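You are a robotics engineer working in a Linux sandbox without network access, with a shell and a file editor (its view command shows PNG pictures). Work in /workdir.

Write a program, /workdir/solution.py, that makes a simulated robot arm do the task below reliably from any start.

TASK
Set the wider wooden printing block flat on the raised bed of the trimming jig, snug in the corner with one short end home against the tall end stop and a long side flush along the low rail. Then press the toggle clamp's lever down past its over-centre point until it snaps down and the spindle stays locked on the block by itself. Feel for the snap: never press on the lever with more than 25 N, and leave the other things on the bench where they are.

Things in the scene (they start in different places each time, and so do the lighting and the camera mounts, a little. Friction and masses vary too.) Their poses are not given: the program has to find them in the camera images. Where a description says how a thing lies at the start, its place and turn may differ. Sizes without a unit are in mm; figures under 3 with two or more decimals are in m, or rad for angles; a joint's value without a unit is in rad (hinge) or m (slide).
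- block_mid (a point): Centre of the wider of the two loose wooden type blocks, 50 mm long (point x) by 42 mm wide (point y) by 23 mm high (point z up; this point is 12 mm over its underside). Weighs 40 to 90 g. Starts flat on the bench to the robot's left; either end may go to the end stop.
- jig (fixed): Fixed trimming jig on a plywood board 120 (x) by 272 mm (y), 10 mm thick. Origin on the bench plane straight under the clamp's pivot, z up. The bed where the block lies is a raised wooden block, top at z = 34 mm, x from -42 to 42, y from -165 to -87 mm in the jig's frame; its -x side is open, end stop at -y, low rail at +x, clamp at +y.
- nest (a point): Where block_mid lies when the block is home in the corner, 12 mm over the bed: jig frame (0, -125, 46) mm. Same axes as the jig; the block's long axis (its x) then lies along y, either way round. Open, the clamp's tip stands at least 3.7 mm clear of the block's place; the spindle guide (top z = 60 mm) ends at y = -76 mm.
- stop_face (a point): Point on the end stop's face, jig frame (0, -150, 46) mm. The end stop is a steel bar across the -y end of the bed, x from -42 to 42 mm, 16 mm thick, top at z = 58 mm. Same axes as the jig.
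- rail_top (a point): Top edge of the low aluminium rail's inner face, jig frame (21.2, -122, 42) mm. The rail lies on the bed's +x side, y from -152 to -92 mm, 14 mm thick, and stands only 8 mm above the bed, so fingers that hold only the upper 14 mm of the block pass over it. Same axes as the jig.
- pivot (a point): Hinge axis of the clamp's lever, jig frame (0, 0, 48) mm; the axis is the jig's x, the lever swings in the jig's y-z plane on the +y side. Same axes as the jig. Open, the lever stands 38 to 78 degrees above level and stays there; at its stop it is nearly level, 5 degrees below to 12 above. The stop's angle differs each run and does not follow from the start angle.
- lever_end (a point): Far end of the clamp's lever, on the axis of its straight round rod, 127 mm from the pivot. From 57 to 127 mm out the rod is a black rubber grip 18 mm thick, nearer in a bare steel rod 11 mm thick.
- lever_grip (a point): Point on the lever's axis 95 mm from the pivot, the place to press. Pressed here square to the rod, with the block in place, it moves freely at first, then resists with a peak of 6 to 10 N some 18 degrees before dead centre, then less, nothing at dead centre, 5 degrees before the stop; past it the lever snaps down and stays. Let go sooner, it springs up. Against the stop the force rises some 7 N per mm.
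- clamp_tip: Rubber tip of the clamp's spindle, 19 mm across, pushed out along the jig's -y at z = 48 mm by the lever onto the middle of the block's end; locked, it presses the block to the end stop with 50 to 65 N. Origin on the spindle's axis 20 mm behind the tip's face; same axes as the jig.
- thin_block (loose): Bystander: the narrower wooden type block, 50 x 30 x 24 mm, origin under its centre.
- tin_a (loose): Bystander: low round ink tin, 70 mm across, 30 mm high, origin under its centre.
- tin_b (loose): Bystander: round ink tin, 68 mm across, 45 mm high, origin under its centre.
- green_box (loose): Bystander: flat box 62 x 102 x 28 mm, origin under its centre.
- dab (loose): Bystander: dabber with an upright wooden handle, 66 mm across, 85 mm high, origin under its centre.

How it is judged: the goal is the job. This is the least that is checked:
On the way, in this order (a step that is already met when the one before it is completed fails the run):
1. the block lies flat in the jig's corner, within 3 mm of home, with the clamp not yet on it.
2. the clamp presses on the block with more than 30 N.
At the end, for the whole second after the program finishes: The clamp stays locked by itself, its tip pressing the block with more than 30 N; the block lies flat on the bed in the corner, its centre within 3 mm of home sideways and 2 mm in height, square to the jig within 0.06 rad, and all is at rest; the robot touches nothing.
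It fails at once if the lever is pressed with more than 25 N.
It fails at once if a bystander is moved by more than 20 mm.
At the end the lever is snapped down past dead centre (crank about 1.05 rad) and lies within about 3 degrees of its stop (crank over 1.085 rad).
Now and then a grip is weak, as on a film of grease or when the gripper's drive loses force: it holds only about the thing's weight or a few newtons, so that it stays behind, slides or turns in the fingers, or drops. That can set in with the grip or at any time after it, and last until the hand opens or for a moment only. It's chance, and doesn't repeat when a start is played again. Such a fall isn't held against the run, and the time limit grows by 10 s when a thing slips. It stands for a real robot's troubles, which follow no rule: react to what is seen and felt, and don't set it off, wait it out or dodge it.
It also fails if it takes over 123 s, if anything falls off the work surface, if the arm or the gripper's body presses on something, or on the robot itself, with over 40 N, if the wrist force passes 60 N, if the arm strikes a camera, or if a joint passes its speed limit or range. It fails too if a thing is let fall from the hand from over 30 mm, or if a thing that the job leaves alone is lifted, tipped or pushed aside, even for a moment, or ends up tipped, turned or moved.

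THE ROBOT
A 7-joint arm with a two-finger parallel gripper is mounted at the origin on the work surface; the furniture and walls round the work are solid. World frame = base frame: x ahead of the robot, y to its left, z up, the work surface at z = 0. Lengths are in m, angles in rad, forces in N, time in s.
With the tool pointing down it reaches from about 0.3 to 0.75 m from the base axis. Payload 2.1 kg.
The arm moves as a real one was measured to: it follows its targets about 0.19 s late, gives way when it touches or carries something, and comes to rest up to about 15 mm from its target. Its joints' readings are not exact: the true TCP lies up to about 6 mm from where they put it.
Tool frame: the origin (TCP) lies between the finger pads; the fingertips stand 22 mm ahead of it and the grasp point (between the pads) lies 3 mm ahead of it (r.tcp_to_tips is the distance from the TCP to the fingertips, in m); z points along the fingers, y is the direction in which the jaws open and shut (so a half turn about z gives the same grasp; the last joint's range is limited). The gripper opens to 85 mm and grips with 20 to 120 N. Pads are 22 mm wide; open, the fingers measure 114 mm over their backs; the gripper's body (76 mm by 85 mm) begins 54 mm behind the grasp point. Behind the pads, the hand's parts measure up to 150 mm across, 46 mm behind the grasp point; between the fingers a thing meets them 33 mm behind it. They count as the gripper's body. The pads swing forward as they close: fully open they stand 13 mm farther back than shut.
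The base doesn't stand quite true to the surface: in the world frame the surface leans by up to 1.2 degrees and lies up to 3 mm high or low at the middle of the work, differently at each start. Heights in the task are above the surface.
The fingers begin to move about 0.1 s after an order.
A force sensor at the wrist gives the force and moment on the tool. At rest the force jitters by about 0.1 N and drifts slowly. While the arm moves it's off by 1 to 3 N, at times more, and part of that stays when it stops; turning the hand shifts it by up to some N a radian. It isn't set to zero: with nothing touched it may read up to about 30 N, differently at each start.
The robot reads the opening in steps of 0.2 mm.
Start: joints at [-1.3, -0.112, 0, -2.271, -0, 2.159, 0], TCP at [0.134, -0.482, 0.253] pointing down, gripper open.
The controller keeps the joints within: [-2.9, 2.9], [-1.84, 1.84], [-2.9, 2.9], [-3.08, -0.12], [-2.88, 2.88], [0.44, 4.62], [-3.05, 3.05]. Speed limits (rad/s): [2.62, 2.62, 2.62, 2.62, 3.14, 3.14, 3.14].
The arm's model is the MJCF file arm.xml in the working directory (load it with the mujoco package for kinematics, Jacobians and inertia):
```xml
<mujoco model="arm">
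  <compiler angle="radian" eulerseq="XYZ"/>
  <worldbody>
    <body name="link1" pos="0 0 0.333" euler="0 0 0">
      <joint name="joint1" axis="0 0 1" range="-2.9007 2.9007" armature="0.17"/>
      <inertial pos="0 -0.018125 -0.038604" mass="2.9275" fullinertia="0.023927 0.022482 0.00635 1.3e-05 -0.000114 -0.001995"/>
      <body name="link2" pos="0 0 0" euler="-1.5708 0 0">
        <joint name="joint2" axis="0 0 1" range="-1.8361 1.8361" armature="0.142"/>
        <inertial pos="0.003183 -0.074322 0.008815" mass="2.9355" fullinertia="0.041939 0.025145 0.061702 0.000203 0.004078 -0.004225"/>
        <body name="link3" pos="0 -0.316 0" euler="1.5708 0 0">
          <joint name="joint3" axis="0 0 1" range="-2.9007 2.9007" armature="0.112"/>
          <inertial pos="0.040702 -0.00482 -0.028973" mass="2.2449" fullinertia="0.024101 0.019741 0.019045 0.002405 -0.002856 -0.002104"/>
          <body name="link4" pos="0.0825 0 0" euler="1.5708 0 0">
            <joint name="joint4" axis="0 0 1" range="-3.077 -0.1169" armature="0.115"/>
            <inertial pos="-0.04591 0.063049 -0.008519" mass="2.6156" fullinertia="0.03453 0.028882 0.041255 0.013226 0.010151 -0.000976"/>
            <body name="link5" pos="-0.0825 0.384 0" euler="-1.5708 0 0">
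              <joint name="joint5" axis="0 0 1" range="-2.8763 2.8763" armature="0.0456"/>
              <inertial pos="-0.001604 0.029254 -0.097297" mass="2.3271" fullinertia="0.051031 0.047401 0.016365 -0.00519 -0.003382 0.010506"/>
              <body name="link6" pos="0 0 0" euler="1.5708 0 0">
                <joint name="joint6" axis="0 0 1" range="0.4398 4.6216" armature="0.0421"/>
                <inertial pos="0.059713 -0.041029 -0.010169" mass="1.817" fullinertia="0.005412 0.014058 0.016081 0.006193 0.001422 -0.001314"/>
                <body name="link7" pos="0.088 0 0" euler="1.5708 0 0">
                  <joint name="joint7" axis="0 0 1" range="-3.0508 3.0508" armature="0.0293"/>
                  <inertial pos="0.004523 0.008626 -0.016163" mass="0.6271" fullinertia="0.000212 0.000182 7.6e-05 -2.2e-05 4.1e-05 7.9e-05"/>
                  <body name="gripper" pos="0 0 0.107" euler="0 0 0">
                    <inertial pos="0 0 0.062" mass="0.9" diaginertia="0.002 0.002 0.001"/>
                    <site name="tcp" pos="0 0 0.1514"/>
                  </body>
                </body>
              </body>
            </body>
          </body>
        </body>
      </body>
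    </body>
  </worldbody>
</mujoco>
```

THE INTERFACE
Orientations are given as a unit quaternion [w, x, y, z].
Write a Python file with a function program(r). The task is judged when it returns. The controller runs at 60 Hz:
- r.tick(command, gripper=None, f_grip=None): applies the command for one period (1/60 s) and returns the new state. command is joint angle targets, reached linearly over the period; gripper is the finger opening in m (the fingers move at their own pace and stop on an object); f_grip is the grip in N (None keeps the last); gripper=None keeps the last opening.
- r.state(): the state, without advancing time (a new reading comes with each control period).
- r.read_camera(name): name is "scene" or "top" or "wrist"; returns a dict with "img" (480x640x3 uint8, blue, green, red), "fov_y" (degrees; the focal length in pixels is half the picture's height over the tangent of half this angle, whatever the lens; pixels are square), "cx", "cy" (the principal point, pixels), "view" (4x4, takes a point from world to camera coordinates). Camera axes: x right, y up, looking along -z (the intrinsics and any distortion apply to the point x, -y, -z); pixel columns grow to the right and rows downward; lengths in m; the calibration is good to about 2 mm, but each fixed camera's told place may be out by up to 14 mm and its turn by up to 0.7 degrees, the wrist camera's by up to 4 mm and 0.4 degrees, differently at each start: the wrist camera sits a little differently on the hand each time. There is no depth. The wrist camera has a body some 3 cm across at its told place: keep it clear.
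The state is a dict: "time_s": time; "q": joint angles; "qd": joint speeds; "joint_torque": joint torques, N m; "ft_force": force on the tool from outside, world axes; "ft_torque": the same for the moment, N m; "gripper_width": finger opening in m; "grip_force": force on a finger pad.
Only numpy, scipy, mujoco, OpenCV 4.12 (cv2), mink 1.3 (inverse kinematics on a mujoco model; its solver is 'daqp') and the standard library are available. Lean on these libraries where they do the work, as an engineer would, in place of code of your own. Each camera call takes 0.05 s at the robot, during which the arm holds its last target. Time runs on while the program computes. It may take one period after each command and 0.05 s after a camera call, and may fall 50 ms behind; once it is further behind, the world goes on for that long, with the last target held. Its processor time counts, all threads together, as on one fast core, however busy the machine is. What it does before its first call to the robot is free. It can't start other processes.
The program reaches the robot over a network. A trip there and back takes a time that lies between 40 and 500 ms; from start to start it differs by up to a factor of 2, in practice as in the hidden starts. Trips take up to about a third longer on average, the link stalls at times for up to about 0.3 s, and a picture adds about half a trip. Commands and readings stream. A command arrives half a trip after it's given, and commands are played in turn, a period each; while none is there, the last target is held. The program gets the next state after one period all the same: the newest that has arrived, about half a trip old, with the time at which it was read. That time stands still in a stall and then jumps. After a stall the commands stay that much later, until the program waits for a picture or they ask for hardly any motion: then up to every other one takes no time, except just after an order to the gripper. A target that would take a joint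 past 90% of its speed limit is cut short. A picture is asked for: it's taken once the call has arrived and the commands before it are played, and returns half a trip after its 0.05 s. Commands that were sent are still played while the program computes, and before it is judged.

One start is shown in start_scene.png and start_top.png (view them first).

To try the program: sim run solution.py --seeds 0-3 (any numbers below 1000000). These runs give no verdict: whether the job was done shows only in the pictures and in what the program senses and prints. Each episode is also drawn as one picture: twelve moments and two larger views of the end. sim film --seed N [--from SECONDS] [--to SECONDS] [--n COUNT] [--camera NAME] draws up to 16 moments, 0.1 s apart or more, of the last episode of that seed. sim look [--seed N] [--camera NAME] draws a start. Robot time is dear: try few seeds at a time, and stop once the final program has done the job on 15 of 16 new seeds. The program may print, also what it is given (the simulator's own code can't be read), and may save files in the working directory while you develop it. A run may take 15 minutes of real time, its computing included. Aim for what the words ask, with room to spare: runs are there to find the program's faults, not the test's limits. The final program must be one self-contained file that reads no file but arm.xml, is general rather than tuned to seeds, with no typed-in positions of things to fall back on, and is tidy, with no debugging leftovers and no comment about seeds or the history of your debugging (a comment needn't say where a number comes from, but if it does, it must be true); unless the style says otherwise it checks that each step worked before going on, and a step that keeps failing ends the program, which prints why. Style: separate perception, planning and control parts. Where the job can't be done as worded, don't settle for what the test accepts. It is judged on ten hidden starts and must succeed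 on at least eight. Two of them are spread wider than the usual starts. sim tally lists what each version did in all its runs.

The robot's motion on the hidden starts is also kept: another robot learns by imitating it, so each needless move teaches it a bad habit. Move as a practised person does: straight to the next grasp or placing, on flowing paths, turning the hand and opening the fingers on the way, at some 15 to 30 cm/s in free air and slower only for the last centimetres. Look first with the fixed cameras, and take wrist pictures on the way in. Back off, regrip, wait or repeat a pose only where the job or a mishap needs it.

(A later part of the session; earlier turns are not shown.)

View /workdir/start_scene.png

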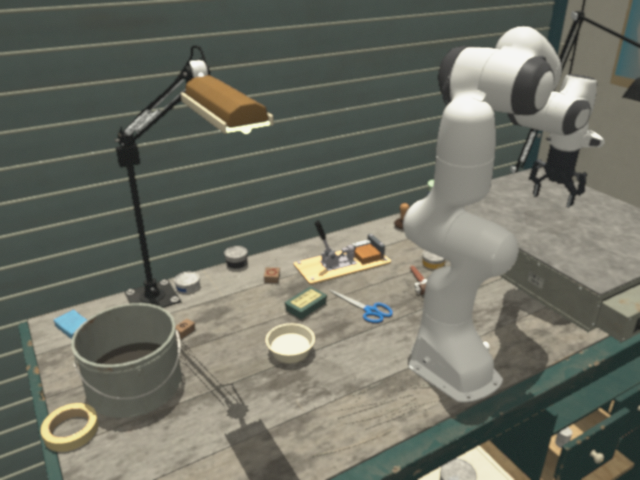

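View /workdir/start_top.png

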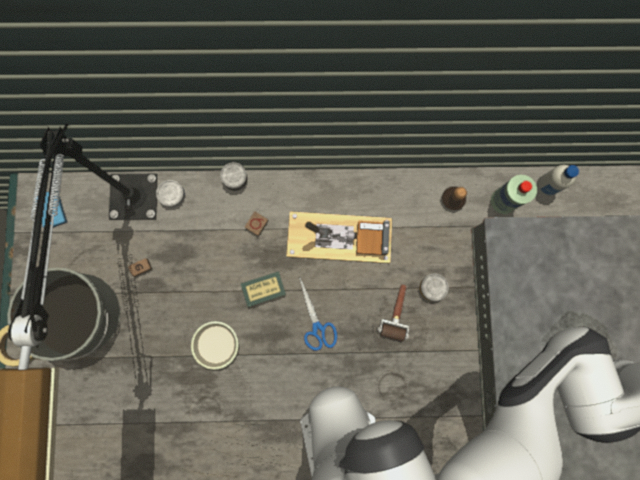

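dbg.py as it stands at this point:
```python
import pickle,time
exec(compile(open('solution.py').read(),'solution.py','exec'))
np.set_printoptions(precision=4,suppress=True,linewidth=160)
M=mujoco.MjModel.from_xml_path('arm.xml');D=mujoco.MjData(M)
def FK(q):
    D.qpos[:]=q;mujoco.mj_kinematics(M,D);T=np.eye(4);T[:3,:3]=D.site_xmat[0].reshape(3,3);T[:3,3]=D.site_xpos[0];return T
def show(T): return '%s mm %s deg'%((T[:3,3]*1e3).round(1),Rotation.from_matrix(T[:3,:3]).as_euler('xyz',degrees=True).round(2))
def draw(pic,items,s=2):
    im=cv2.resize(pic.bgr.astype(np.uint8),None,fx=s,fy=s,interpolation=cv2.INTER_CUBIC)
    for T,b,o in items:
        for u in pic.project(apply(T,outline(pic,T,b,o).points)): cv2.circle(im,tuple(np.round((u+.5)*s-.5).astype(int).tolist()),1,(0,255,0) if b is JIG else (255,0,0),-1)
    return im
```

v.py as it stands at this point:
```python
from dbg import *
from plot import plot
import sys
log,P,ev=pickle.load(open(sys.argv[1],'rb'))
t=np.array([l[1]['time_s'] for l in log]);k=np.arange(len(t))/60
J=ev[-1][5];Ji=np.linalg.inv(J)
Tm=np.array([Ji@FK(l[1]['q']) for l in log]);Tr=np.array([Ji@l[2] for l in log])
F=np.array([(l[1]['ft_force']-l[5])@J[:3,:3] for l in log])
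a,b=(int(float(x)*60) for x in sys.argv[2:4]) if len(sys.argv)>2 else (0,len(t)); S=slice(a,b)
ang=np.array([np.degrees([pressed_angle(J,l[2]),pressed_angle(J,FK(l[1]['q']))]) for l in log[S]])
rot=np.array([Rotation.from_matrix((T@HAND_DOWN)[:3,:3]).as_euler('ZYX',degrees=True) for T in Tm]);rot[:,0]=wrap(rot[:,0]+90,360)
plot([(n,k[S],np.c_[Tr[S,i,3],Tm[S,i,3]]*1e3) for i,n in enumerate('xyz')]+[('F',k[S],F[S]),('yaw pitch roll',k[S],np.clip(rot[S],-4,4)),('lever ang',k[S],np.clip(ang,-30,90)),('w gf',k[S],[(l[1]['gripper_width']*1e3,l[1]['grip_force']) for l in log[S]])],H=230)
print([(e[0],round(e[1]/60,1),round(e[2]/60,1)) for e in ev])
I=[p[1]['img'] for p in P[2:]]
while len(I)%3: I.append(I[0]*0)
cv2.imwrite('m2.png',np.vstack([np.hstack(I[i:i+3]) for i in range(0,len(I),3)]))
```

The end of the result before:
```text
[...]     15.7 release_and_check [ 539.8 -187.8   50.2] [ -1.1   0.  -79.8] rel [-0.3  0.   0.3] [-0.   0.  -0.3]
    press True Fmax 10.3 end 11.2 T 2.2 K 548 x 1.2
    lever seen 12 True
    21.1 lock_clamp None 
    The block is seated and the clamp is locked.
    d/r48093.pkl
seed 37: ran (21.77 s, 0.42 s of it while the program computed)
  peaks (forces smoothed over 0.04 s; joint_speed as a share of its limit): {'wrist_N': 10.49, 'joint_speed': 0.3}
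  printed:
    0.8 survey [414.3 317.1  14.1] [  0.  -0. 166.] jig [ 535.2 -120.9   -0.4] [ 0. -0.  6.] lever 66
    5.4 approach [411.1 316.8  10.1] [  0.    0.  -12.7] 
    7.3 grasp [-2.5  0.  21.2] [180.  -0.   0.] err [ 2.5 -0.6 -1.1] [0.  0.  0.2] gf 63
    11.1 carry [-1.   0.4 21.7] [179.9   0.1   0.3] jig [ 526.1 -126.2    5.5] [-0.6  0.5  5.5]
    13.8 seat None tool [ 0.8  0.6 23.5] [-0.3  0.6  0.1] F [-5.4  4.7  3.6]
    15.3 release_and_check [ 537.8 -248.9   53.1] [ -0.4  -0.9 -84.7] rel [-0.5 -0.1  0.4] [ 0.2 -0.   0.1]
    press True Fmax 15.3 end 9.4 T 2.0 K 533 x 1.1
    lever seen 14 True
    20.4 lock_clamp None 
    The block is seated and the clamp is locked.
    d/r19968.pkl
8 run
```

```bash
cd /workdir; cat > t9.py <<'E'
from dbg import *
I=[]
for k in ('34869','93441','31641','66222'):
    log,P,ev=pickle.load(open(f'd/r{k}.pkl','rb')); I.append(P[5][1]['img'])
log,P,ev=pickle.load(open('d/r50063.pkl','rb')); I+= [P[0][1]['img'],P[2][1]['img']]
top=Picture(P[0][1]); print(letter_marks(top,.023))
for m in letter_marks(top,.023):
    g=[pose(m-(0,0,.0116),(0,0,a)) for a in np.radians(np.arange(0,180,15))]
    for T in search(top,g,BLOCK,.006)[:3]: f=refine(top,T,BLOCK,np.array([0.02, 0.02, 0.012, .008,.008, 0.3])); print(show(f.pose),f.support)
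cv2.imwrite('m.png',np.vstack([np.hstack(I[:3]),np.hstack(I[3:])]))
E
python t9.py
```

View /workdir/m.png

```text
[array([ 0.5909, -0.5105,  0.023 ])]
[ 575.9 -522.5    9. ] mm [-0.   -0.   60.79] deg 0.0
[ 581.8 -488.6    9.6] mm [  0.03   0.01 113.53] deg 0.0
[ 578.3 -502.4   13. ] mm [ -0.    -0.   116.88] deg 0.0
```

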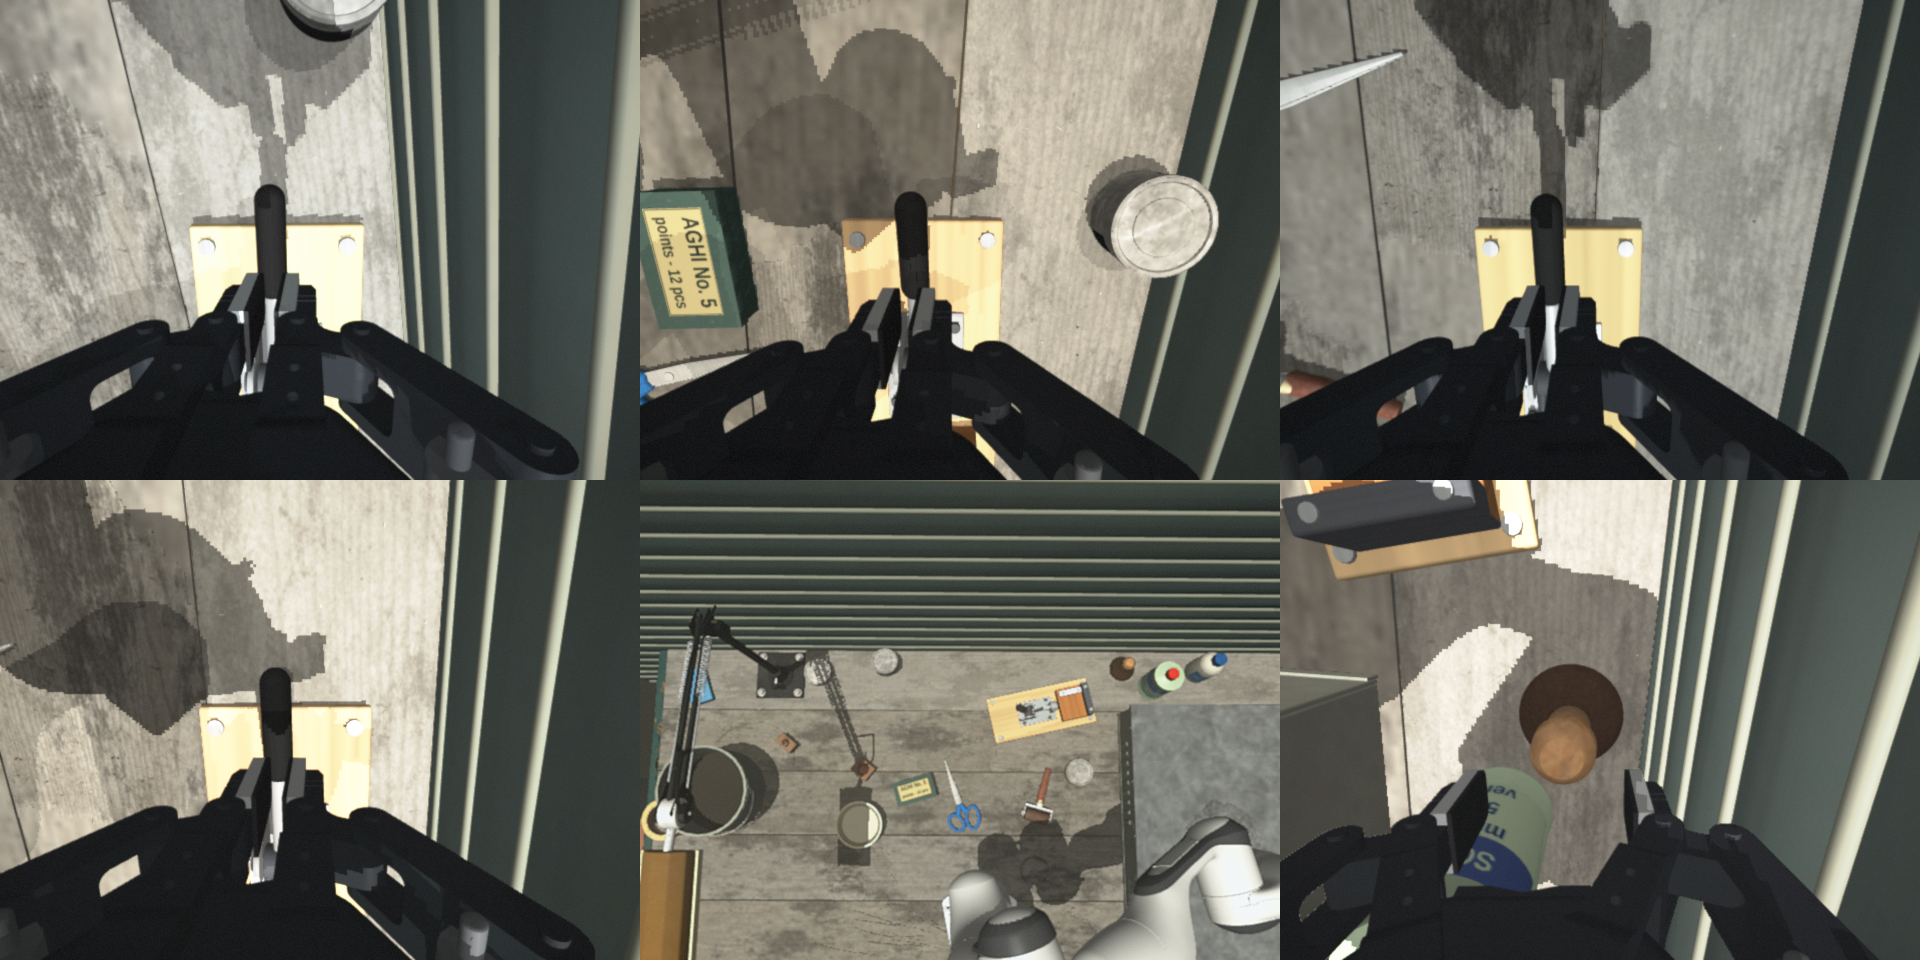

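```bash
cd /workdir; for s in $(seq 24 119); do f=$(sim look --seed $s --camera top | cut -d' ' -f2); mv $f top/$s.png; done; python v.py d/r34869.pkl 12.5 26
cat > t10.py <<'E'
from dbg import *
log,P=pickle.load(open('d/p1.pkl','rb'))
for i in range(120):
    top=Picture(dict(P[0][1],img=cv2.imread(f'top/{i}.png')));c=top.colour-top.bench_colour()
    wood=cv2.morphologyEx((c[...,0]>0.06).astype(np.uint8),cv2.MORPH_OPEN,np.ones((3,3),np.uint8)); o=[]
    for m,s,_ in patches(top,wood,.023):
        if s[0]<.08 and s[1]>.02 and m[1]>0:
            g=[pose(m-(0,0,.0116),(0,0,a)) for a in np.radians(np.arange(0,180,15))]
            f=max([refine(top,T,BLOCK,np.array([0.02, 0.02, 0.012, .008,.008, 0.3])) for T in search(top,g,BLOCK,.006)[:3]],key=lambda f:f.support)
            G=np.stack(np.meshgrid(np.linspace(-.018,.018,9),np.linspace(-.016,.016,9),[.0116]),-1)[:,:,0]
            v=sample(c,top.project(apply(f.pose,G)));o.append((round(float((v[...,0]-v[...,1]).mean()),3),round(f.support,2),round(float(v[...,0].mean()),2),(s*1e3).round().tolist(),m[:2].round(2).tolist(),round(np.degrees(wrap(heading(f.pose),np.pi)))))
    print(i,sorted(o)[::-1])
E
python t10.py
```

View /workdir/m.png

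```text
[('survey', 0.0, 0.0), ('approach', 0.0, 4.6), ('grasp', 4.6, 6.4), ('carry', 6.4, 9.4), ('seat', 9.4, 12.3), ('release_and_check', 12.3, 13.4)]
0 [(0.129, 0.91, 0.27, [55.0, 47.0], [0.43, 0.35], 6), (0.028, 0.59, 0.16, [56.0, 35.0], [0.38, 0.47], 36), (-0.118, 0.0, 0.07, [76.0, 33.0], [0.18, 0.83], -26)]
1 [(0.128, 0.91, 0.27, [54.0, 46.0], [0.35, 0.36], -5), (0.029, 0.82, 0.17, [56.0, 34.0], [0.39, 0.47], 77), (-0.106, 0.0, 0.11, [79.0, 31.0], [0.18, 0.85], 0)]
2 [(0.121, 1.0, 0.27, [52.0, 46.0], [0.48, 0.3], -28), (0.025, 0.59, 0.16, [56.0, 34.0], [0.37, 0.47], 74), (-0.02, 0.45, 0.17, [70.0, 26.0], [0.18, 0.82], 4)]
3 [(0.129, 1.0, 0.28, [52.0, 45.0], [0.44, 0.25], -19), (0.03, 0.64, 0.16, [56.0, 36.0], [0.41, 0.44], -55), (-0.106, 0.27, 0.09, [75.0, 31.0], [0.18, 0.82], 48)]
4 [(0.133, 0.91, 0.29, [52.0, 47.0], [0.48, 0.36], -33), (0.04, 0.68, 0.17, [55.0, 36.0], [0.37, 0.47], -73)]
5 [(0.129, 1.0, 0.29, [52.0, 44.0], [0.47, 0.28], 32), (0.03, 0.68, 0.18, [55.0, 34.0], [0.36, 0.43], -84)]
6 [(0.118, 1.0, 0.25, [54.0, 44.0], [0.43, 0.45], 10), (0.028, 0.64, 0.14, [50.0, 33.0], [0.54, 0.33], -76)]
7 [(0.136, 0.95, 0.29, [52.0, 44.0], [0.36, 0.34], -3), (0.024, 0.64, 0.15, [59.0, 34.0], [0.4, 0.47], 63), (-0.133, 0.58, 0.12, [49.0, 42.0], [0.53, 0.15], 83)]
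8 [(0.146, 1.0, 0.31, [53.0, 47.0], [0.45, 0.36], 13), (0.036, 0.68, 0.18, [58.0, 35.0], [0.33, 0.47], 61)]
9 [(0.129, 1.0, 0.29, [50.0, 44.0], [0.49, 0.25], -3), (0.03, 0.64, 0.17, [52.0, 37.0], [0.37, 0.49], -45), (-0.125, 0.23, 0.06, [62.0, 22.0], [0.2, 0.82], -30)]
10 [(0.116, 1.0, 0.25, [52.0, 41.0], [0.48, 0.27], 4), (0.03, 0.64, 0.13, [54.0, 33.0], [0.38, 0.48], -23), (-0.13, 0.0, 0.07, [76.0, 34.0], [0.17, 0.85], -45)]
11 [(0.124, 1.0, 0.27, [54.0, 49.0], [0.31, 0.39], -34), (0.026, 0.64, 0.16, [55.0, 37.0], [0.38, 0.43], -51), (-0.109, 0.0, 0.08, [76.0, 28.0], [0.17, 0.85], 56)]
12 [(0.121, 1.0, 0.28, [51.0, 44.0], [0.49, 0.18], -22), (0.074, 0.0, 0.26, [64.0, 21.0], [0.21, 0.85], 8), (0.02, 0.55, 0.13, [54.0, 34.0], [0.38, 0.46], -52)]
13 [(0.121, 1.0, 0.25, [53.0, 47.0], [0.41, 0.4], -32), (0.027, 0.59, 0.14, [52.0, 37.0], [0.41, 0.47], -8)]
14 [(0.125, 1.0, 0.27, [52.0, 45.0], [0.48, 0.2], -18), (0.027, 0.59, 0.17, [54.0, 33.0], [0.34, 0.43], 23)]
15 [(0.118, 1.0, 0.25, [52.0, 44.0], [0.46, 0.17], -27), (0.025, 0.59, 0.12, [55.0, 34.0], [0.36, 0.43], 46), (-0.197, 0.38, 0.04, [72.0, 21.0], [0.45, 0.04], 71)]
16 [(0.129, 1.0, 0.28, [54.0, 46.0], [0.4, 0.39], 12), (0.028, 0.64, 0.16, [54.0, 35.0], [0.41, 0.47], -55), (-0.182, 0.0, 0.07, [65.0, 47.0], [0.47, 0.07], -2)]
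17 [(0.126, 1.0, 0.26, [53.0, 46.0], [0.46, 0.22], -25), (0.028, 0.68, 0.14, [55.0, 36.0], [0.38, 0.46], 10)]
18 [(0.121, 1.0, 0.27, [50.0, 44.0], [0.55, 0.31], -2), (0.028, 0.64, 0.15, [52.0, 36.0], [0.35, 0.43], -14), (-0.07, 0.41, 0.14, [70.0, 25.0], [0.18, 0.81], -5)]
19 [(0.117, 1.0, 0.25, [52.0, 45.0], [0.46, 0.32], 14), (0.051, 0.6, 0.19, [76.0, 29.0], [0.17, 0.83], -52), (0.029, 0.64, 0.15, [54.0, 33.0], [0.33, 0.44], -61)]
20 [(0.12, 0.95, 0.26, [55.0, 46.0], [0.48, 0.35], 17), (0.025, 0.64, 0.14, [59.0, 33.0], [0.39, 0.46], 66)]
21 [(0.12, 0.95, 0.25, [51.0, 44.0], [0.45, 0.33], -45), (0.033, 0.64, 0.16, [53.0, 36.0], [0.38, 0.45], -45), (-0.129, 0.0, 0.07, [75.0, 29.0], [0.19, 0.85], -45)]
22 [(0.14, 1.0, 0.3, [51.0, 46.0], [0.4, 0.25], -6), (0.034, 0.64, 0.14, [55.0, 36.0], [0.36, 0.46], 40), (-0.138, 0.0, 0.05, [61.0, 22.0], [0.19, 0.83], -41)]
23 [(0.119, 0.96, 0.26, [53.0, 45.0], [0.4, 0.28], -27), (0.031, 0.68, 0.17, [57.0, 34.0], [0.42, 0.46], 73)]
24 [(0.127, 1.0, 0.29, [54.0, 48.0], [0.38, 0.38], -31), (0.026, 0.82, 0.18, [54.0, 34.0], [0.43, 0.44], 89)]
25 [(0.117, 1.0, 0.24, [52.0, 48.0], [0.47, 0.34], -24), (0.028, 0.64, 0.15, [56.0, 35.0], [0.4, 0.46], -80), (-0.152, 0.0, 0.05, [75.0, 32.0], [0.21, 0.86], -45)]
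26 [(0.113, 0.95, 0.26, [51.0, 44.0], [0.49, 0.31], -33), (0.025, 0.68, 0.14, [54.0, 33.0], [0.39, 0.42], -81)]
27 [(0.116, 1.0, 0.26, [52.0, 44.0], [0.45, 0.28], 4), (0.025, 0.64, 0.17, [56.0, 33.0], [0.37, 0.48], 76)]
28 [(0.114, 1.0, 0.27, [56.0, 47.0], [0.39, 0.42], 37), (0.017, 0.64, 0.17, [53.0, 37.0], [0.33, 0.54], -15), (-0.179, 0.0, 0.04, [63.0, 21.0], [0.16, 0.86], 30)]
29 [(0.137, 0.85, 0.29, [53.0, 43.0], [0.32, 0.22], -2), (0.032, 0.68, 0.15, [54.0, 35.0], [0.34, 0.45], 13), (-0.031, 0.0, 0.18, [74.0, 29.0], [0.17, 0.83], -4), (-0.178, 0.38, 0.07, [34.0, 21.0], [0.48, 0.03], 44)]
30 [(0.108, 0.92, 0.24, [52.0, 45.0], [0.42, 0.24], -48), (0.025, 0.64, 0.15, [54.0, 35.0], [0.39, 0.46], -47)]
31 [(0.126, 1.0, 0.28, [53.0, 44.0], [0.49, 0.33], -14), (0.025, 0.64, 0.14, [55.0, 35.0], [0.42, 0.45], 33), (-0.14, 0.46, 0.09, [78.0, 39.0], [0.5, 0.03], -20), (-0.153, 0.0, 0.06, [61.0, 21.0], [0.19, 0.85], -60)]
32 [(0.118, 1.0, 0.28, [53.0, 43.0], [0.56, 0.38], 28), (0.02, 0.59, 0.13, [54.0, 33.0], [0.36, 0.44], 48)]
33 [(0.118, 1.0, 0.27, [52.0, 45.0], [0.47, 0.33], 18), (0.024, 0.68, 0.15, [53.0, 34.0], [0.35, 0.48], 45)]
34 [(0.118, 1.0, 0.25, [53.0, 45.0], [0.37, 0.33], 49), (0.028, 0.64, 0.14, [53.0, 35.0], [0.4, 0.45], -31), (-0.159, 0.35, 0.06, [58.0, 26.0], [0.46, 0.17], 89)]
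35 [(0.09, 1.0, 0.18, [51.0, 45.0], [0.31, 0.31], 51), (0.033, 0.64, 0.15, [54.0, 34.0], [0.38, 0.51], 49), (-0.103, 0.0, 0.06, [79.0, 34.0], [0.19, 0.84], 75)]
36 [(0.121, 1.0, 0.26, [52.0, 44.0], [0.46, 0.25], -17), (0.031, 0.64, 0.16, [54.0, 36.0], [0.36, 0.45], -37)]
37 [(0.13, 0.86, 0.29, [51.0, 46.0], [0.38, 0.32], -14), (0.026, 0.59, 0.16, [54.0, 37.0], [0.39, 0.44], -34), (-0.142, 0.0, 0.05, [71.0, 26.0], [0.19, 0.84], -45)]
38 [(0.125, 1.0, 0.27, [54.0, 46.0], [0.37, 0.27], 24), (0.034, 0.64, 0.17, [56.0, 36.0], [0.4, 0.43], 52)]
39 [(0.122, 1.0, 0.28, [49.0, 47.0], [0.39, 0.41], -4), (0.025, 0.64, 0.16, [53.0, 36.0], [0.41, 0.5], -31)]
40 [(0.129, 0.92, 0.26, [52.0, 45.0], [0.4, 0.27], -21), (0.025, 0.64, 0.13, [56.0, 34.0], [0.39, 0.43], 28)]
41 [(0.135, 0.95, 0.28, [53.0, 46.0], [0.35, 0.31], 2), (0.03, 0.68, 0.17, [54.0, 37.0], [0.39, 0.43], 3)]
42 [(0.121, 1.0, 0.25, [54.0, 47.0], [0.3, 0.42], 28), (0.034, 0.64, 0.16, [54.0, 33.0], [0.4, 0.42], 77)]
43 [(0.132, 0.92, 0.29, [52.0, 44.0], [0.36, 0.24], -14), (0.024, 0.64, 0.16, [53.0, 35.0], [0.35, 0.41], 10), (-0.118, 0.36, 0.04, [60.0, 22.0], [0.19, 0.83], -27)]
44 [(0.119, 1.0, 0.27, [52.0, 44.0], [0.42, 0.25], -4), (0.035, 0.68, 0.16, [55.0, 35.0], [0.35, 0.46], 71), (-0.048, 0.45, 0.17, [75.0, 31.0], [0.18, 0.82], 1)]
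45 [(0.129, 0.96, 0.27, [52.0, 47.0], [0.42, 0.27], -20), (0.026, 0.68, 0.16, [54.0, 37.0], [0.33, 0.46], 8)]
46 [(0.129, 1.0, 0.29, [54.0, 45.0], [0.41, 0.27], 19), (0.025, 0.59, 0.15, [55.0, 36.0], [0.39, 0.46], -71), (-0.054, 0.0, 0.14, [66.0, 23.0], [0.19, 0.83], -1)]
47 [(0.12, 1.0, 0.27, [54.0, 47.0], [0.43, 0.39], 17), (0.017, 0.64, 0.15, [54.0, 36.0], [0.4, 0.47], -33)]
48 [(0.137, 1.0, 0.29, [52.0, 44.0], [0.41, 0.24], -5), (0.039, 0.59, 0.18, [56.0, 35.0], [0.36, 0.43], 65), (-0.13, 0.41, 0.05, [71.0, 28.0], [0.16, 0.82], 21)]
49 [(0.119, 0.91, 0.26, [52.0, 44.0], [0.39, 0.38], -5), (0.024, 0.68, 0.11, [53.0, 34.0], [0.41, 0.46], 5)]
50 [(0.128, 1.0, 0.28, [53.0, 46.0], [0.36, 0.31], 17), (0.026, 0.59, 0.16, [56.0, 33.0], [0.37, 0.45], 84), (-0.121, 0.0, 0.06, [78.0, 37.0], [0.19, 0.83], -32)]
51 [(0.123, 1.0, 0.28, [53.0, 46.0], [0.46, 0.3], -15), (0.024, 0.86, 0.18, [57.0, 34.0], [0.41, 0.47], 84)]
52 [(0.123, 1.0, 0.27, [53.0, 49.0], [0.41, 0.4], -28), (0.028, 0.68, 0.17, [57.0, 36.0], [0.38, 0.52], -62), (-0.12, 0.0, 0.06, [79.0, 34.0], [0.18, 0.84], -45)]
53 [(0.127, 1.0, 0.27, [53.0, 46.0], [0.31, 0.38], 32), (0.027, 0.64, 0.16, [54.0, 33.0], [0.39, 0.48], 84)]
54 [(0.118, 0.91, 0.24, [51.0, 43.0], [0.3, 0.32], 4), (0.03, 0.64, 0.15, [53.0, 37.0], [0.39, 0.48], -29), (-0.144, 0.0, 0.04, [65.0, 23.0], [0.19, 0.84], -41)]
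55 [(0.13, 1.0, 0.28, [53.0, 45.0], [0.46, 0.3], 34), (0.027, 0.64, 0.16, [55.0, 36.0], [0.38, 0.5], -49)]
56 [(0.119, 1.0, 0.27, [53.0, 46.0], [0.45, 0.36], -13), (0.023, 0.64, 0.16, [54.0, 37.0], [0.38, 0.46], -48), (-0.144, 0.0, 0.05, [75.0, 32.0], [0.16, 0.84], -48)]
57 [(0.115, 1.0, 0.27, [53.0, 46.0], [0.37, 0.34], 28), (0.021, 0.59, 0.16, [54.0, 34.0], [0.35, 0.45], -11), (-0.052, 0.45, 0.14, [68.0, 24.0], [0.16, 0.82], -1)]
58 [(0.113, 1.0, 0.23, [50.0, 46.0], [0.48, 0.33], -35), (0.029, 0.64, 0.15, [55.0, 31.0], [0.43, 0.53], 88)]
59 [(0.123, 1.0, 0.24, [52.0, 43.0], [0.49, 0.32], 23), (0.026, 0.68, 0.12, [53.0, 37.0], [0.34, 0.48], -12), (-0.164, 0.0, 0.05, [69.0, 27.0], [0.16, 0.85], -45)]
60 [(0.113, 1.0, 0.25, [53.0, 46.0], [0.33, 0.28], 10), (0.026, 0.59, 0.12, [56.0, 32.0], [0.37, 0.42], -9)]
61 [(0.134, 1.0, 0.29, [54.0, 46.0], [0.39, 0.35], 16), (0.024, 0.64, 0.16, [52.0, 36.0], [0.41, 0.46], -34), (-0.02, 0.45, 0.17, [69.0, 25.0], [0.18, 0.82], 2)]
62 [(0.123, 1.0, 0.28, [54.0, 46.0], [0.34, 0.27], 41), (0.028, 0.55, 0.15, [53.0, 37.0], [0.41, 0.44], 13), (-0.157, 0.38, 0.03, [23.0, 21.0], [0.46, 0.14], -7)]
63 [(0.112, 1.0, 0.24, [51.0, 45.0], [0.44, 0.25], -31), (0.032, 0.59, 0.14, [54.0, 34.0], [0.39, 0.43], -67)]
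64 [(0.146, 1.0, 0.3, [53.0, 45.0], [0.38, 0.25], 18), (0.032, 0.64, 0.16, [54.0, 36.0], [0.34, 0.4], -32)]
65 [(0.123, 1.0, 0.27, [52.0, 46.0], [0.5, 0.23], -63), (0.027, 0.64, 0.17, [54.0, 38.0], [0.33, 0.42], 7), (-0.141, 0.42, 0.1, [75.0, 42.0], [0.52, 0.06], 86), (-0.167, 0.5, 0.05, [39.0, 21.0], [0.48, 0.09], 82)]
66 [(0.121, 1.0, 0.28, [50.0, 44.0], [0.55, 0.32], 1), (0.028, 0.59, 0.18, [53.0, 36.0], [0.36, 0.44], 40), (-0.043, 0.45, 0.15, [68.0, 25.0], [0.18, 0.82], 2)]
67 [(0.124, 0.91, 0.27, [52.0, 46.0], [0.54, 0.34], -28), (0.034, 0.59, 0.17, [55.0, 36.0], [0.41, 0.39], 15), (-0.055, 0.41, 0.13, [65.0, 22.0], [0.19, 0.8], -5)]
68 [(0.118, 0.95, 0.25, [49.0, 46.0], [0.47, 0.33], -4), (0.031, 0.64, 0.14, [53.0, 37.0], [0.37, 0.48], -16)]
69 [(0.121, 0.95, 0.25, [50.0, 44.0], [0.49, 0.35], -41), (0.029, 0.59, 0.14, [54.0, 34.0], [0.34, 0.45], -50)]
70 [(0.111, 0.95, 0.24, [52.0, 47.0], [0.42, 0.38], -32), (0.03, 0.68, 0.16, [57.0, 33.0], [0.38, 0.46], -89)]
71 [(0.104, 1.0, 0.23, [50.0, 44.0], [0.49, 0.29], -3), (0.028, 0.59, 0.15, [54.0, 31.0], [0.41, 0.39], 85), (-0.062, 0.0, 0.07, [68.0, 22.0], [0.21, 0.83], -57)]
72 [(0.114, 1.0, 0.24, [51.0, 46.0], [0.35, 0.31], -27), (0.029, 0.68, 0.15, [57.0, 33.0], [0.4, 0.52], 76)]
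73 [(0.125, 1.0, 0.28, [54.0, 47.0], [0.32, 0.39], 23), (0.021, 0.68, 0.16, [54.0, 33.0], [0.38, 0.46], 83), (-0.092, 0.0, 0.09, [73.0, 25.0], [0.18, 0.87], 30)]
74 [(0.116, 1.0, 0.25, [55.0, 46.0], [0.44, 0.32], 26), (0.026, 0.68, 0.15, [59.0, 34.0], [0.35, 0.49], 70)]
75 [(0.147, 1.0, 0.3, [53.0, 43.0], [0.48, 0.22], 17), (0.031, 0.64, 0.15, [54.0, 36.0], [0.37, 0.41], -1), (-0.146, 0.0, 0.07, [73.0, 27.0], [0.18, 0.85], -45)]
76 [(0.124, 1.0, 0.27, [55.0, 46.0], [0.4, 0.19], 25), (0.025, 0.68, 0.15, [55.0, 36.0], [0.36, 0.45], 48)]
77 [(0.121, 1.0, 0.27, [51.0, 49.0], [0.39, 0.37], -21), (0.03, 0.68, 0.18, [54.0, 36.0], [0.38, 0.46], -58)]
78 [(0.129, 1.0, 0.28, [52.0, 45.0], [0.45, 0.25], -23), (0.025, 0.68, 0.14, [54.0, 34.0], [0.4, 0.47], 32)]
79 [(0.107, 1.0, 0.24, [54.0, 46.0], [0.4, 0.23], -15), (0.029, 0.55, 0.13, [54.0, 36.0], [0.35, 0.47], -31)]
80 [(0.131, 1.0, 0.28, [54.0, 46.0], [0.39, 0.25], 28), (0.023, 0.68, 0.16, [54.0, 34.0], [0.4, 0.47], -84)]
81 [(0.118, 1.0, 0.24, [51.0, 44.0], [0.51, 0.21], -12), (0.027, 0.64, 0.14, [52.0, 35.0], [0.39, 0.46], -29)]
82 [(0.126, 0.96, 0.29, [52.0, 45.0], [0.35, 0.28], -5), (0.022, 0.64, 0.16, [55.0, 34.0], [0.44, 0.44], -80)]
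83 [(0.112, 1.0, 0.24, [51.0, 44.0], [0.52, 0.16], -42), (0.028, 0.64, 0.14, [55.0, 35.0], [0.43, 0.47], -64)]
84 [(0.125, 1.0, 0.28, [53.0, 46.0], [0.39, 0.29], -14), (0.028, 0.68, 0.17, [54.0, 36.0], [0.39, 0.51], 84)]
85 [(0.127, 1.0, 0.26, [52.0, 45.0], [0.49, 0.39], -16), (0.025, 0.59, 0.14, [54.0, 35.0], [0.37, 0.49], -49)]
86 [(0.114, 1.0, 0.23, [51.0, 46.0], [0.52, 0.22], -18), (0.026, 0.68, 0.14, [57.0, 33.0], [0.41, 0.48], 77)]
87 [(0.125, 0.91, 0.28, [53.0, 46.0], [0.37, 0.31], -17), (0.024, 0.59, 0.16, [56.0, 37.0], [0.38, 0.46], 21)]
88 [(0.129, 1.0, 0.28, [52.0, 43.0], [0.36, 0.27], -2), (0.027, 0.64, 0.15, [54.0, 35.0], [0.35, 0.45], -45)]
89 [(0.123, 1.0, 0.28, [54.0, 44.0], [0.42, 0.3], 23), (0.019, 0.59, 0.12, [52.0, 33.0], [0.36, 0.41], 8), (-0.146, 0.0, 0.06, [77.0, 32.0], [0.18, 0.85], -45)]
90 [(0.101, 0.92, 0.23, [55.0, 46.0], [0.44, 0.18], 27), (0.028, 0.68, 0.11, [52.0, 36.0], [0.39, 0.43], -18)]
91 [(0.123, 1.0, 0.28, [54.0, 44.0], [0.52, 0.29], 10), (0.02, 0.68, 0.12, [53.0, 38.0], [0.43, 0.48], -16)]
92 [(0.132, 1.0, 0.27, [51.0, 46.0], [0.31, 0.35], -8), (0.031, 0.64, 0.15, [56.0, 33.0], [0.4, 0.41], 70), (-0.045, 0.45, 0.14, [70.0, 27.0], [0.18, 0.81], 84)]
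93 [(0.128, 0.91, 0.25, [54.0, 47.0], [0.38, 0.38], 12), (0.034, 0.59, 0.16, [54.0, 34.0], [0.32, 0.47], 80), (-0.173, 0.38, 0.06, [69.0, 27.0], [0.46, 0.14], -11)]
94 [(0.114, 0.91, 0.27, [55.0, 45.0], [0.42, 0.28], 4), (0.015, 0.64, 0.11, [53.0, 35.0], [0.42, 0.45], -13)]
95 [(0.128, 1.0, 0.28, [52.0, 46.0], [0.52, 0.32], -21), (0.012, 0.64, 0.11, [52.0, 36.0], [0.42, 0.48], 1), (-0.155, 0.0, 0.03, [63.0, 20.0], [0.2, 0.86], -45)]
96 [(0.132, 0.95, 0.25, [54.0, 46.0], [0.43, 0.4], 18), (0.028, 0.59, 0.15, [53.0, 32.0], [0.4, 0.47], 56)]
97 [(0.118, 1.0, 0.25, [53.0, 46.0], [0.37, 0.25], -14), (0.03, 0.64, 0.15, [54.0, 39.0], [0.38, 0.44], -39)]
98 [(0.133, 1.0, 0.27, [53.0, 47.0], [0.29, 0.39], -11), (0.038, 0.64, 0.14, [55.0, 35.0], [0.33, 0.47], 57), (-0.091, 0.41, 0.1, [60.0, 21.0], [0.15, 0.82], -40)]
99 [(0.13, 0.95, 0.27, [49.0, 46.0], [0.4, 0.35], -3), (0.035, 0.55, 0.18, [56.0, 34.0], [0.42, 0.45], -87), (-0.053, 0.0, 0.03, [62.0, 21.0], [0.2, 0.86], -15), (-0.197, 0.46, 0.08, [52.0, 29.0], [0.5, 0.12], 88)]
100 [(0.126, 0.95, 0.26, [54.0, 47.0], [0.37, 0.42], 9), (0.031, 0.64, 0.14, [55.0, 34.0], [0.42, 0.51], -87), (-0.055, 0.0, 0.08, [70.0, 23.0], [0.19, 0.87], 30), (-0.115, 0.0, 0.07, [75.0, 29.0], [0.53, 0.07], -17)]
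101 [(0.133, 0.95, 0.28, [52.0, 46.0], [0.43, 0.45], -2), (0.031, 0.64, 0.17, [53.0, 36.0], [0.35, 0.5], -35), (-0.15, 0.0, 0.06, [69.0, 26.0], [0.2, 0.85], -45), (-0.158, 0.35, 0.06, [71.0, 39.0], [0.46, 0.03], 89)]
102 [(0.125, 1.0, 0.26, [53.0, 44.0], [0.36, 0.23], 19), (0.032, 0.55, 0.13, [52.0, 33.0], [0.38, 0.4], 79), (-0.032, 0.45, 0.17, [78.0, 33.0], [0.17, 0.8], -2)]
103 [(0.116, 1.0, 0.27, [52.0, 44.0], [0.41, 0.34], 4), (0.022, 0.55, 0.14, [55.0, 33.0], [0.35, 0.47], -5)]
104 [(0.124, 1.0, 0.27, [54.0, 49.0], [0.42, 0.4], -9), (0.027, 0.68, 0.15, [53.0, 36.0], [0.34, 0.44], 0)]
105 [(0.135, 1.0, 0.29, [52.0, 44.0], [0.46, 0.23], 5), (0.024, 0.64, 0.17, [53.0, 36.0], [0.37, 0.39], -34), (-0.124, 0.0, 0.05, [69.0, 26.0], [0.18, 0.81], -24), (-0.2, 0.38, 0.04, [32.0, 23.0], [0.54, 0.0], 71)]
106 [(0.119, 0.95, 0.27, [52.0, 47.0], [0.51, 0.36], -36), (0.029, 0.59, 0.16, [57.0, 36.0], [0.38, 0.48], 36)]
107 [(0.135, 1.0, 0.29, [54.0, 45.0], [0.34, 0.3], 27), (0.031, 0.68, 0.17, [56.0, 34.0], [0.35, 0.5], 81), (-0.271, 0.35, 0.05, [72.0, 43.0], [0.39, 0.01], -11)]
108 [(0.128, 1.0, 0.28, [56.0, 44.0], [0.53, 0.35], 20), (0.026, 0.64, 0.16, [53.0, 37.0], [0.4, 0.46], -36)]
109 [(0.132, 1.0, 0.28, [54.0, 48.0], [0.33, 0.4], -3), (0.024, 0.64, 0.15, [57.0, 34.0], [0.4, 0.49], -66), (-0.104, 0.0, 0.06, [77.0, 29.0], [0.17, 0.85], 0)]
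110 [(0.125, 1.0, 0.27, [52.0, 46.0], [0.37, 0.33], 5), (0.029, 0.64, 0.17, [55.0, 31.0], [0.38, 0.5], 80)]
111 [(0.133, 1.0, 0.28, [55.0, 47.0], [0.37, 0.17], 17), (0.027, 0.68, 0.14, [54.0, 37.0], [0.37, 0.41], -6)]
112 [(0.126, 0.91, 0.28, [55.0, 46.0], [0.45, 0.34], 43), (0.027, 0.5, 0.16, [56.0, 35.0], [0.35, 0.48], 16)]
113 [(0.124, 1.0, 0.27, [51.0, 44.0], [0.37, 0.31], -39), (0.023, 0.64, 0.15, [53.0, 35.0], [0.35, 0.49], -46), (-0.112, 0.0, 0.06, [76.0, 32.0], [0.22, 0.84], -40)]
114 [(0.126, 1.0, 0.28, [54.0, 46.0], [0.34, 0.39], 29), (0.026, 0.59, 0.17, [55.0, 36.0], [0.42, 0.45], 60)]
115 [(0.107, 0.77, 0.21, [51.0, 45.0], [0.36, 0.31], -17), (0.029, 0.59, 0.1, [54.0, 32.0], [0.38, 0.44], 45)]
116 [(0.127, 1.0, 0.26, [53.0, 43.0], [0.4, 0.31], 49), (0.029, 0.64, 0.13, [53.0, 35.0], [0.34, 0.44], -18), (-0.184, 0.27, 0.07, [51.0, 30.0], [0.45, 0.07], -86)]
117 [(0.122, 1.0, 0.26, [52.0, 46.0], [0.43, 0.34], -7), (0.023, 0.5, 0.15, [58.0, 33.0], [0.38, 0.46], 62)]
118 [(0.136, 1.0, 0.29, [53.0, 46.0], [0.37, 0.34], 41), (0.029, 0.64, 0.16, [52.0, 38.0], [0.38, 0.47], -25), (-0.131, 0.0, 0.06, [77.0, 32.0], [0.19, 0.84], -49)]
119 [(0.137, 0.86, 0.29, [50.0, 45.0], [0.47, 0.3], -37), (0.024, 0.55, 0.15, [53.0, 37.0], [0.37, 0.47], 17), (-0.102, 0.0, 0.08, [65.0, 22.0], [0.16, 0.85], 75)]
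```

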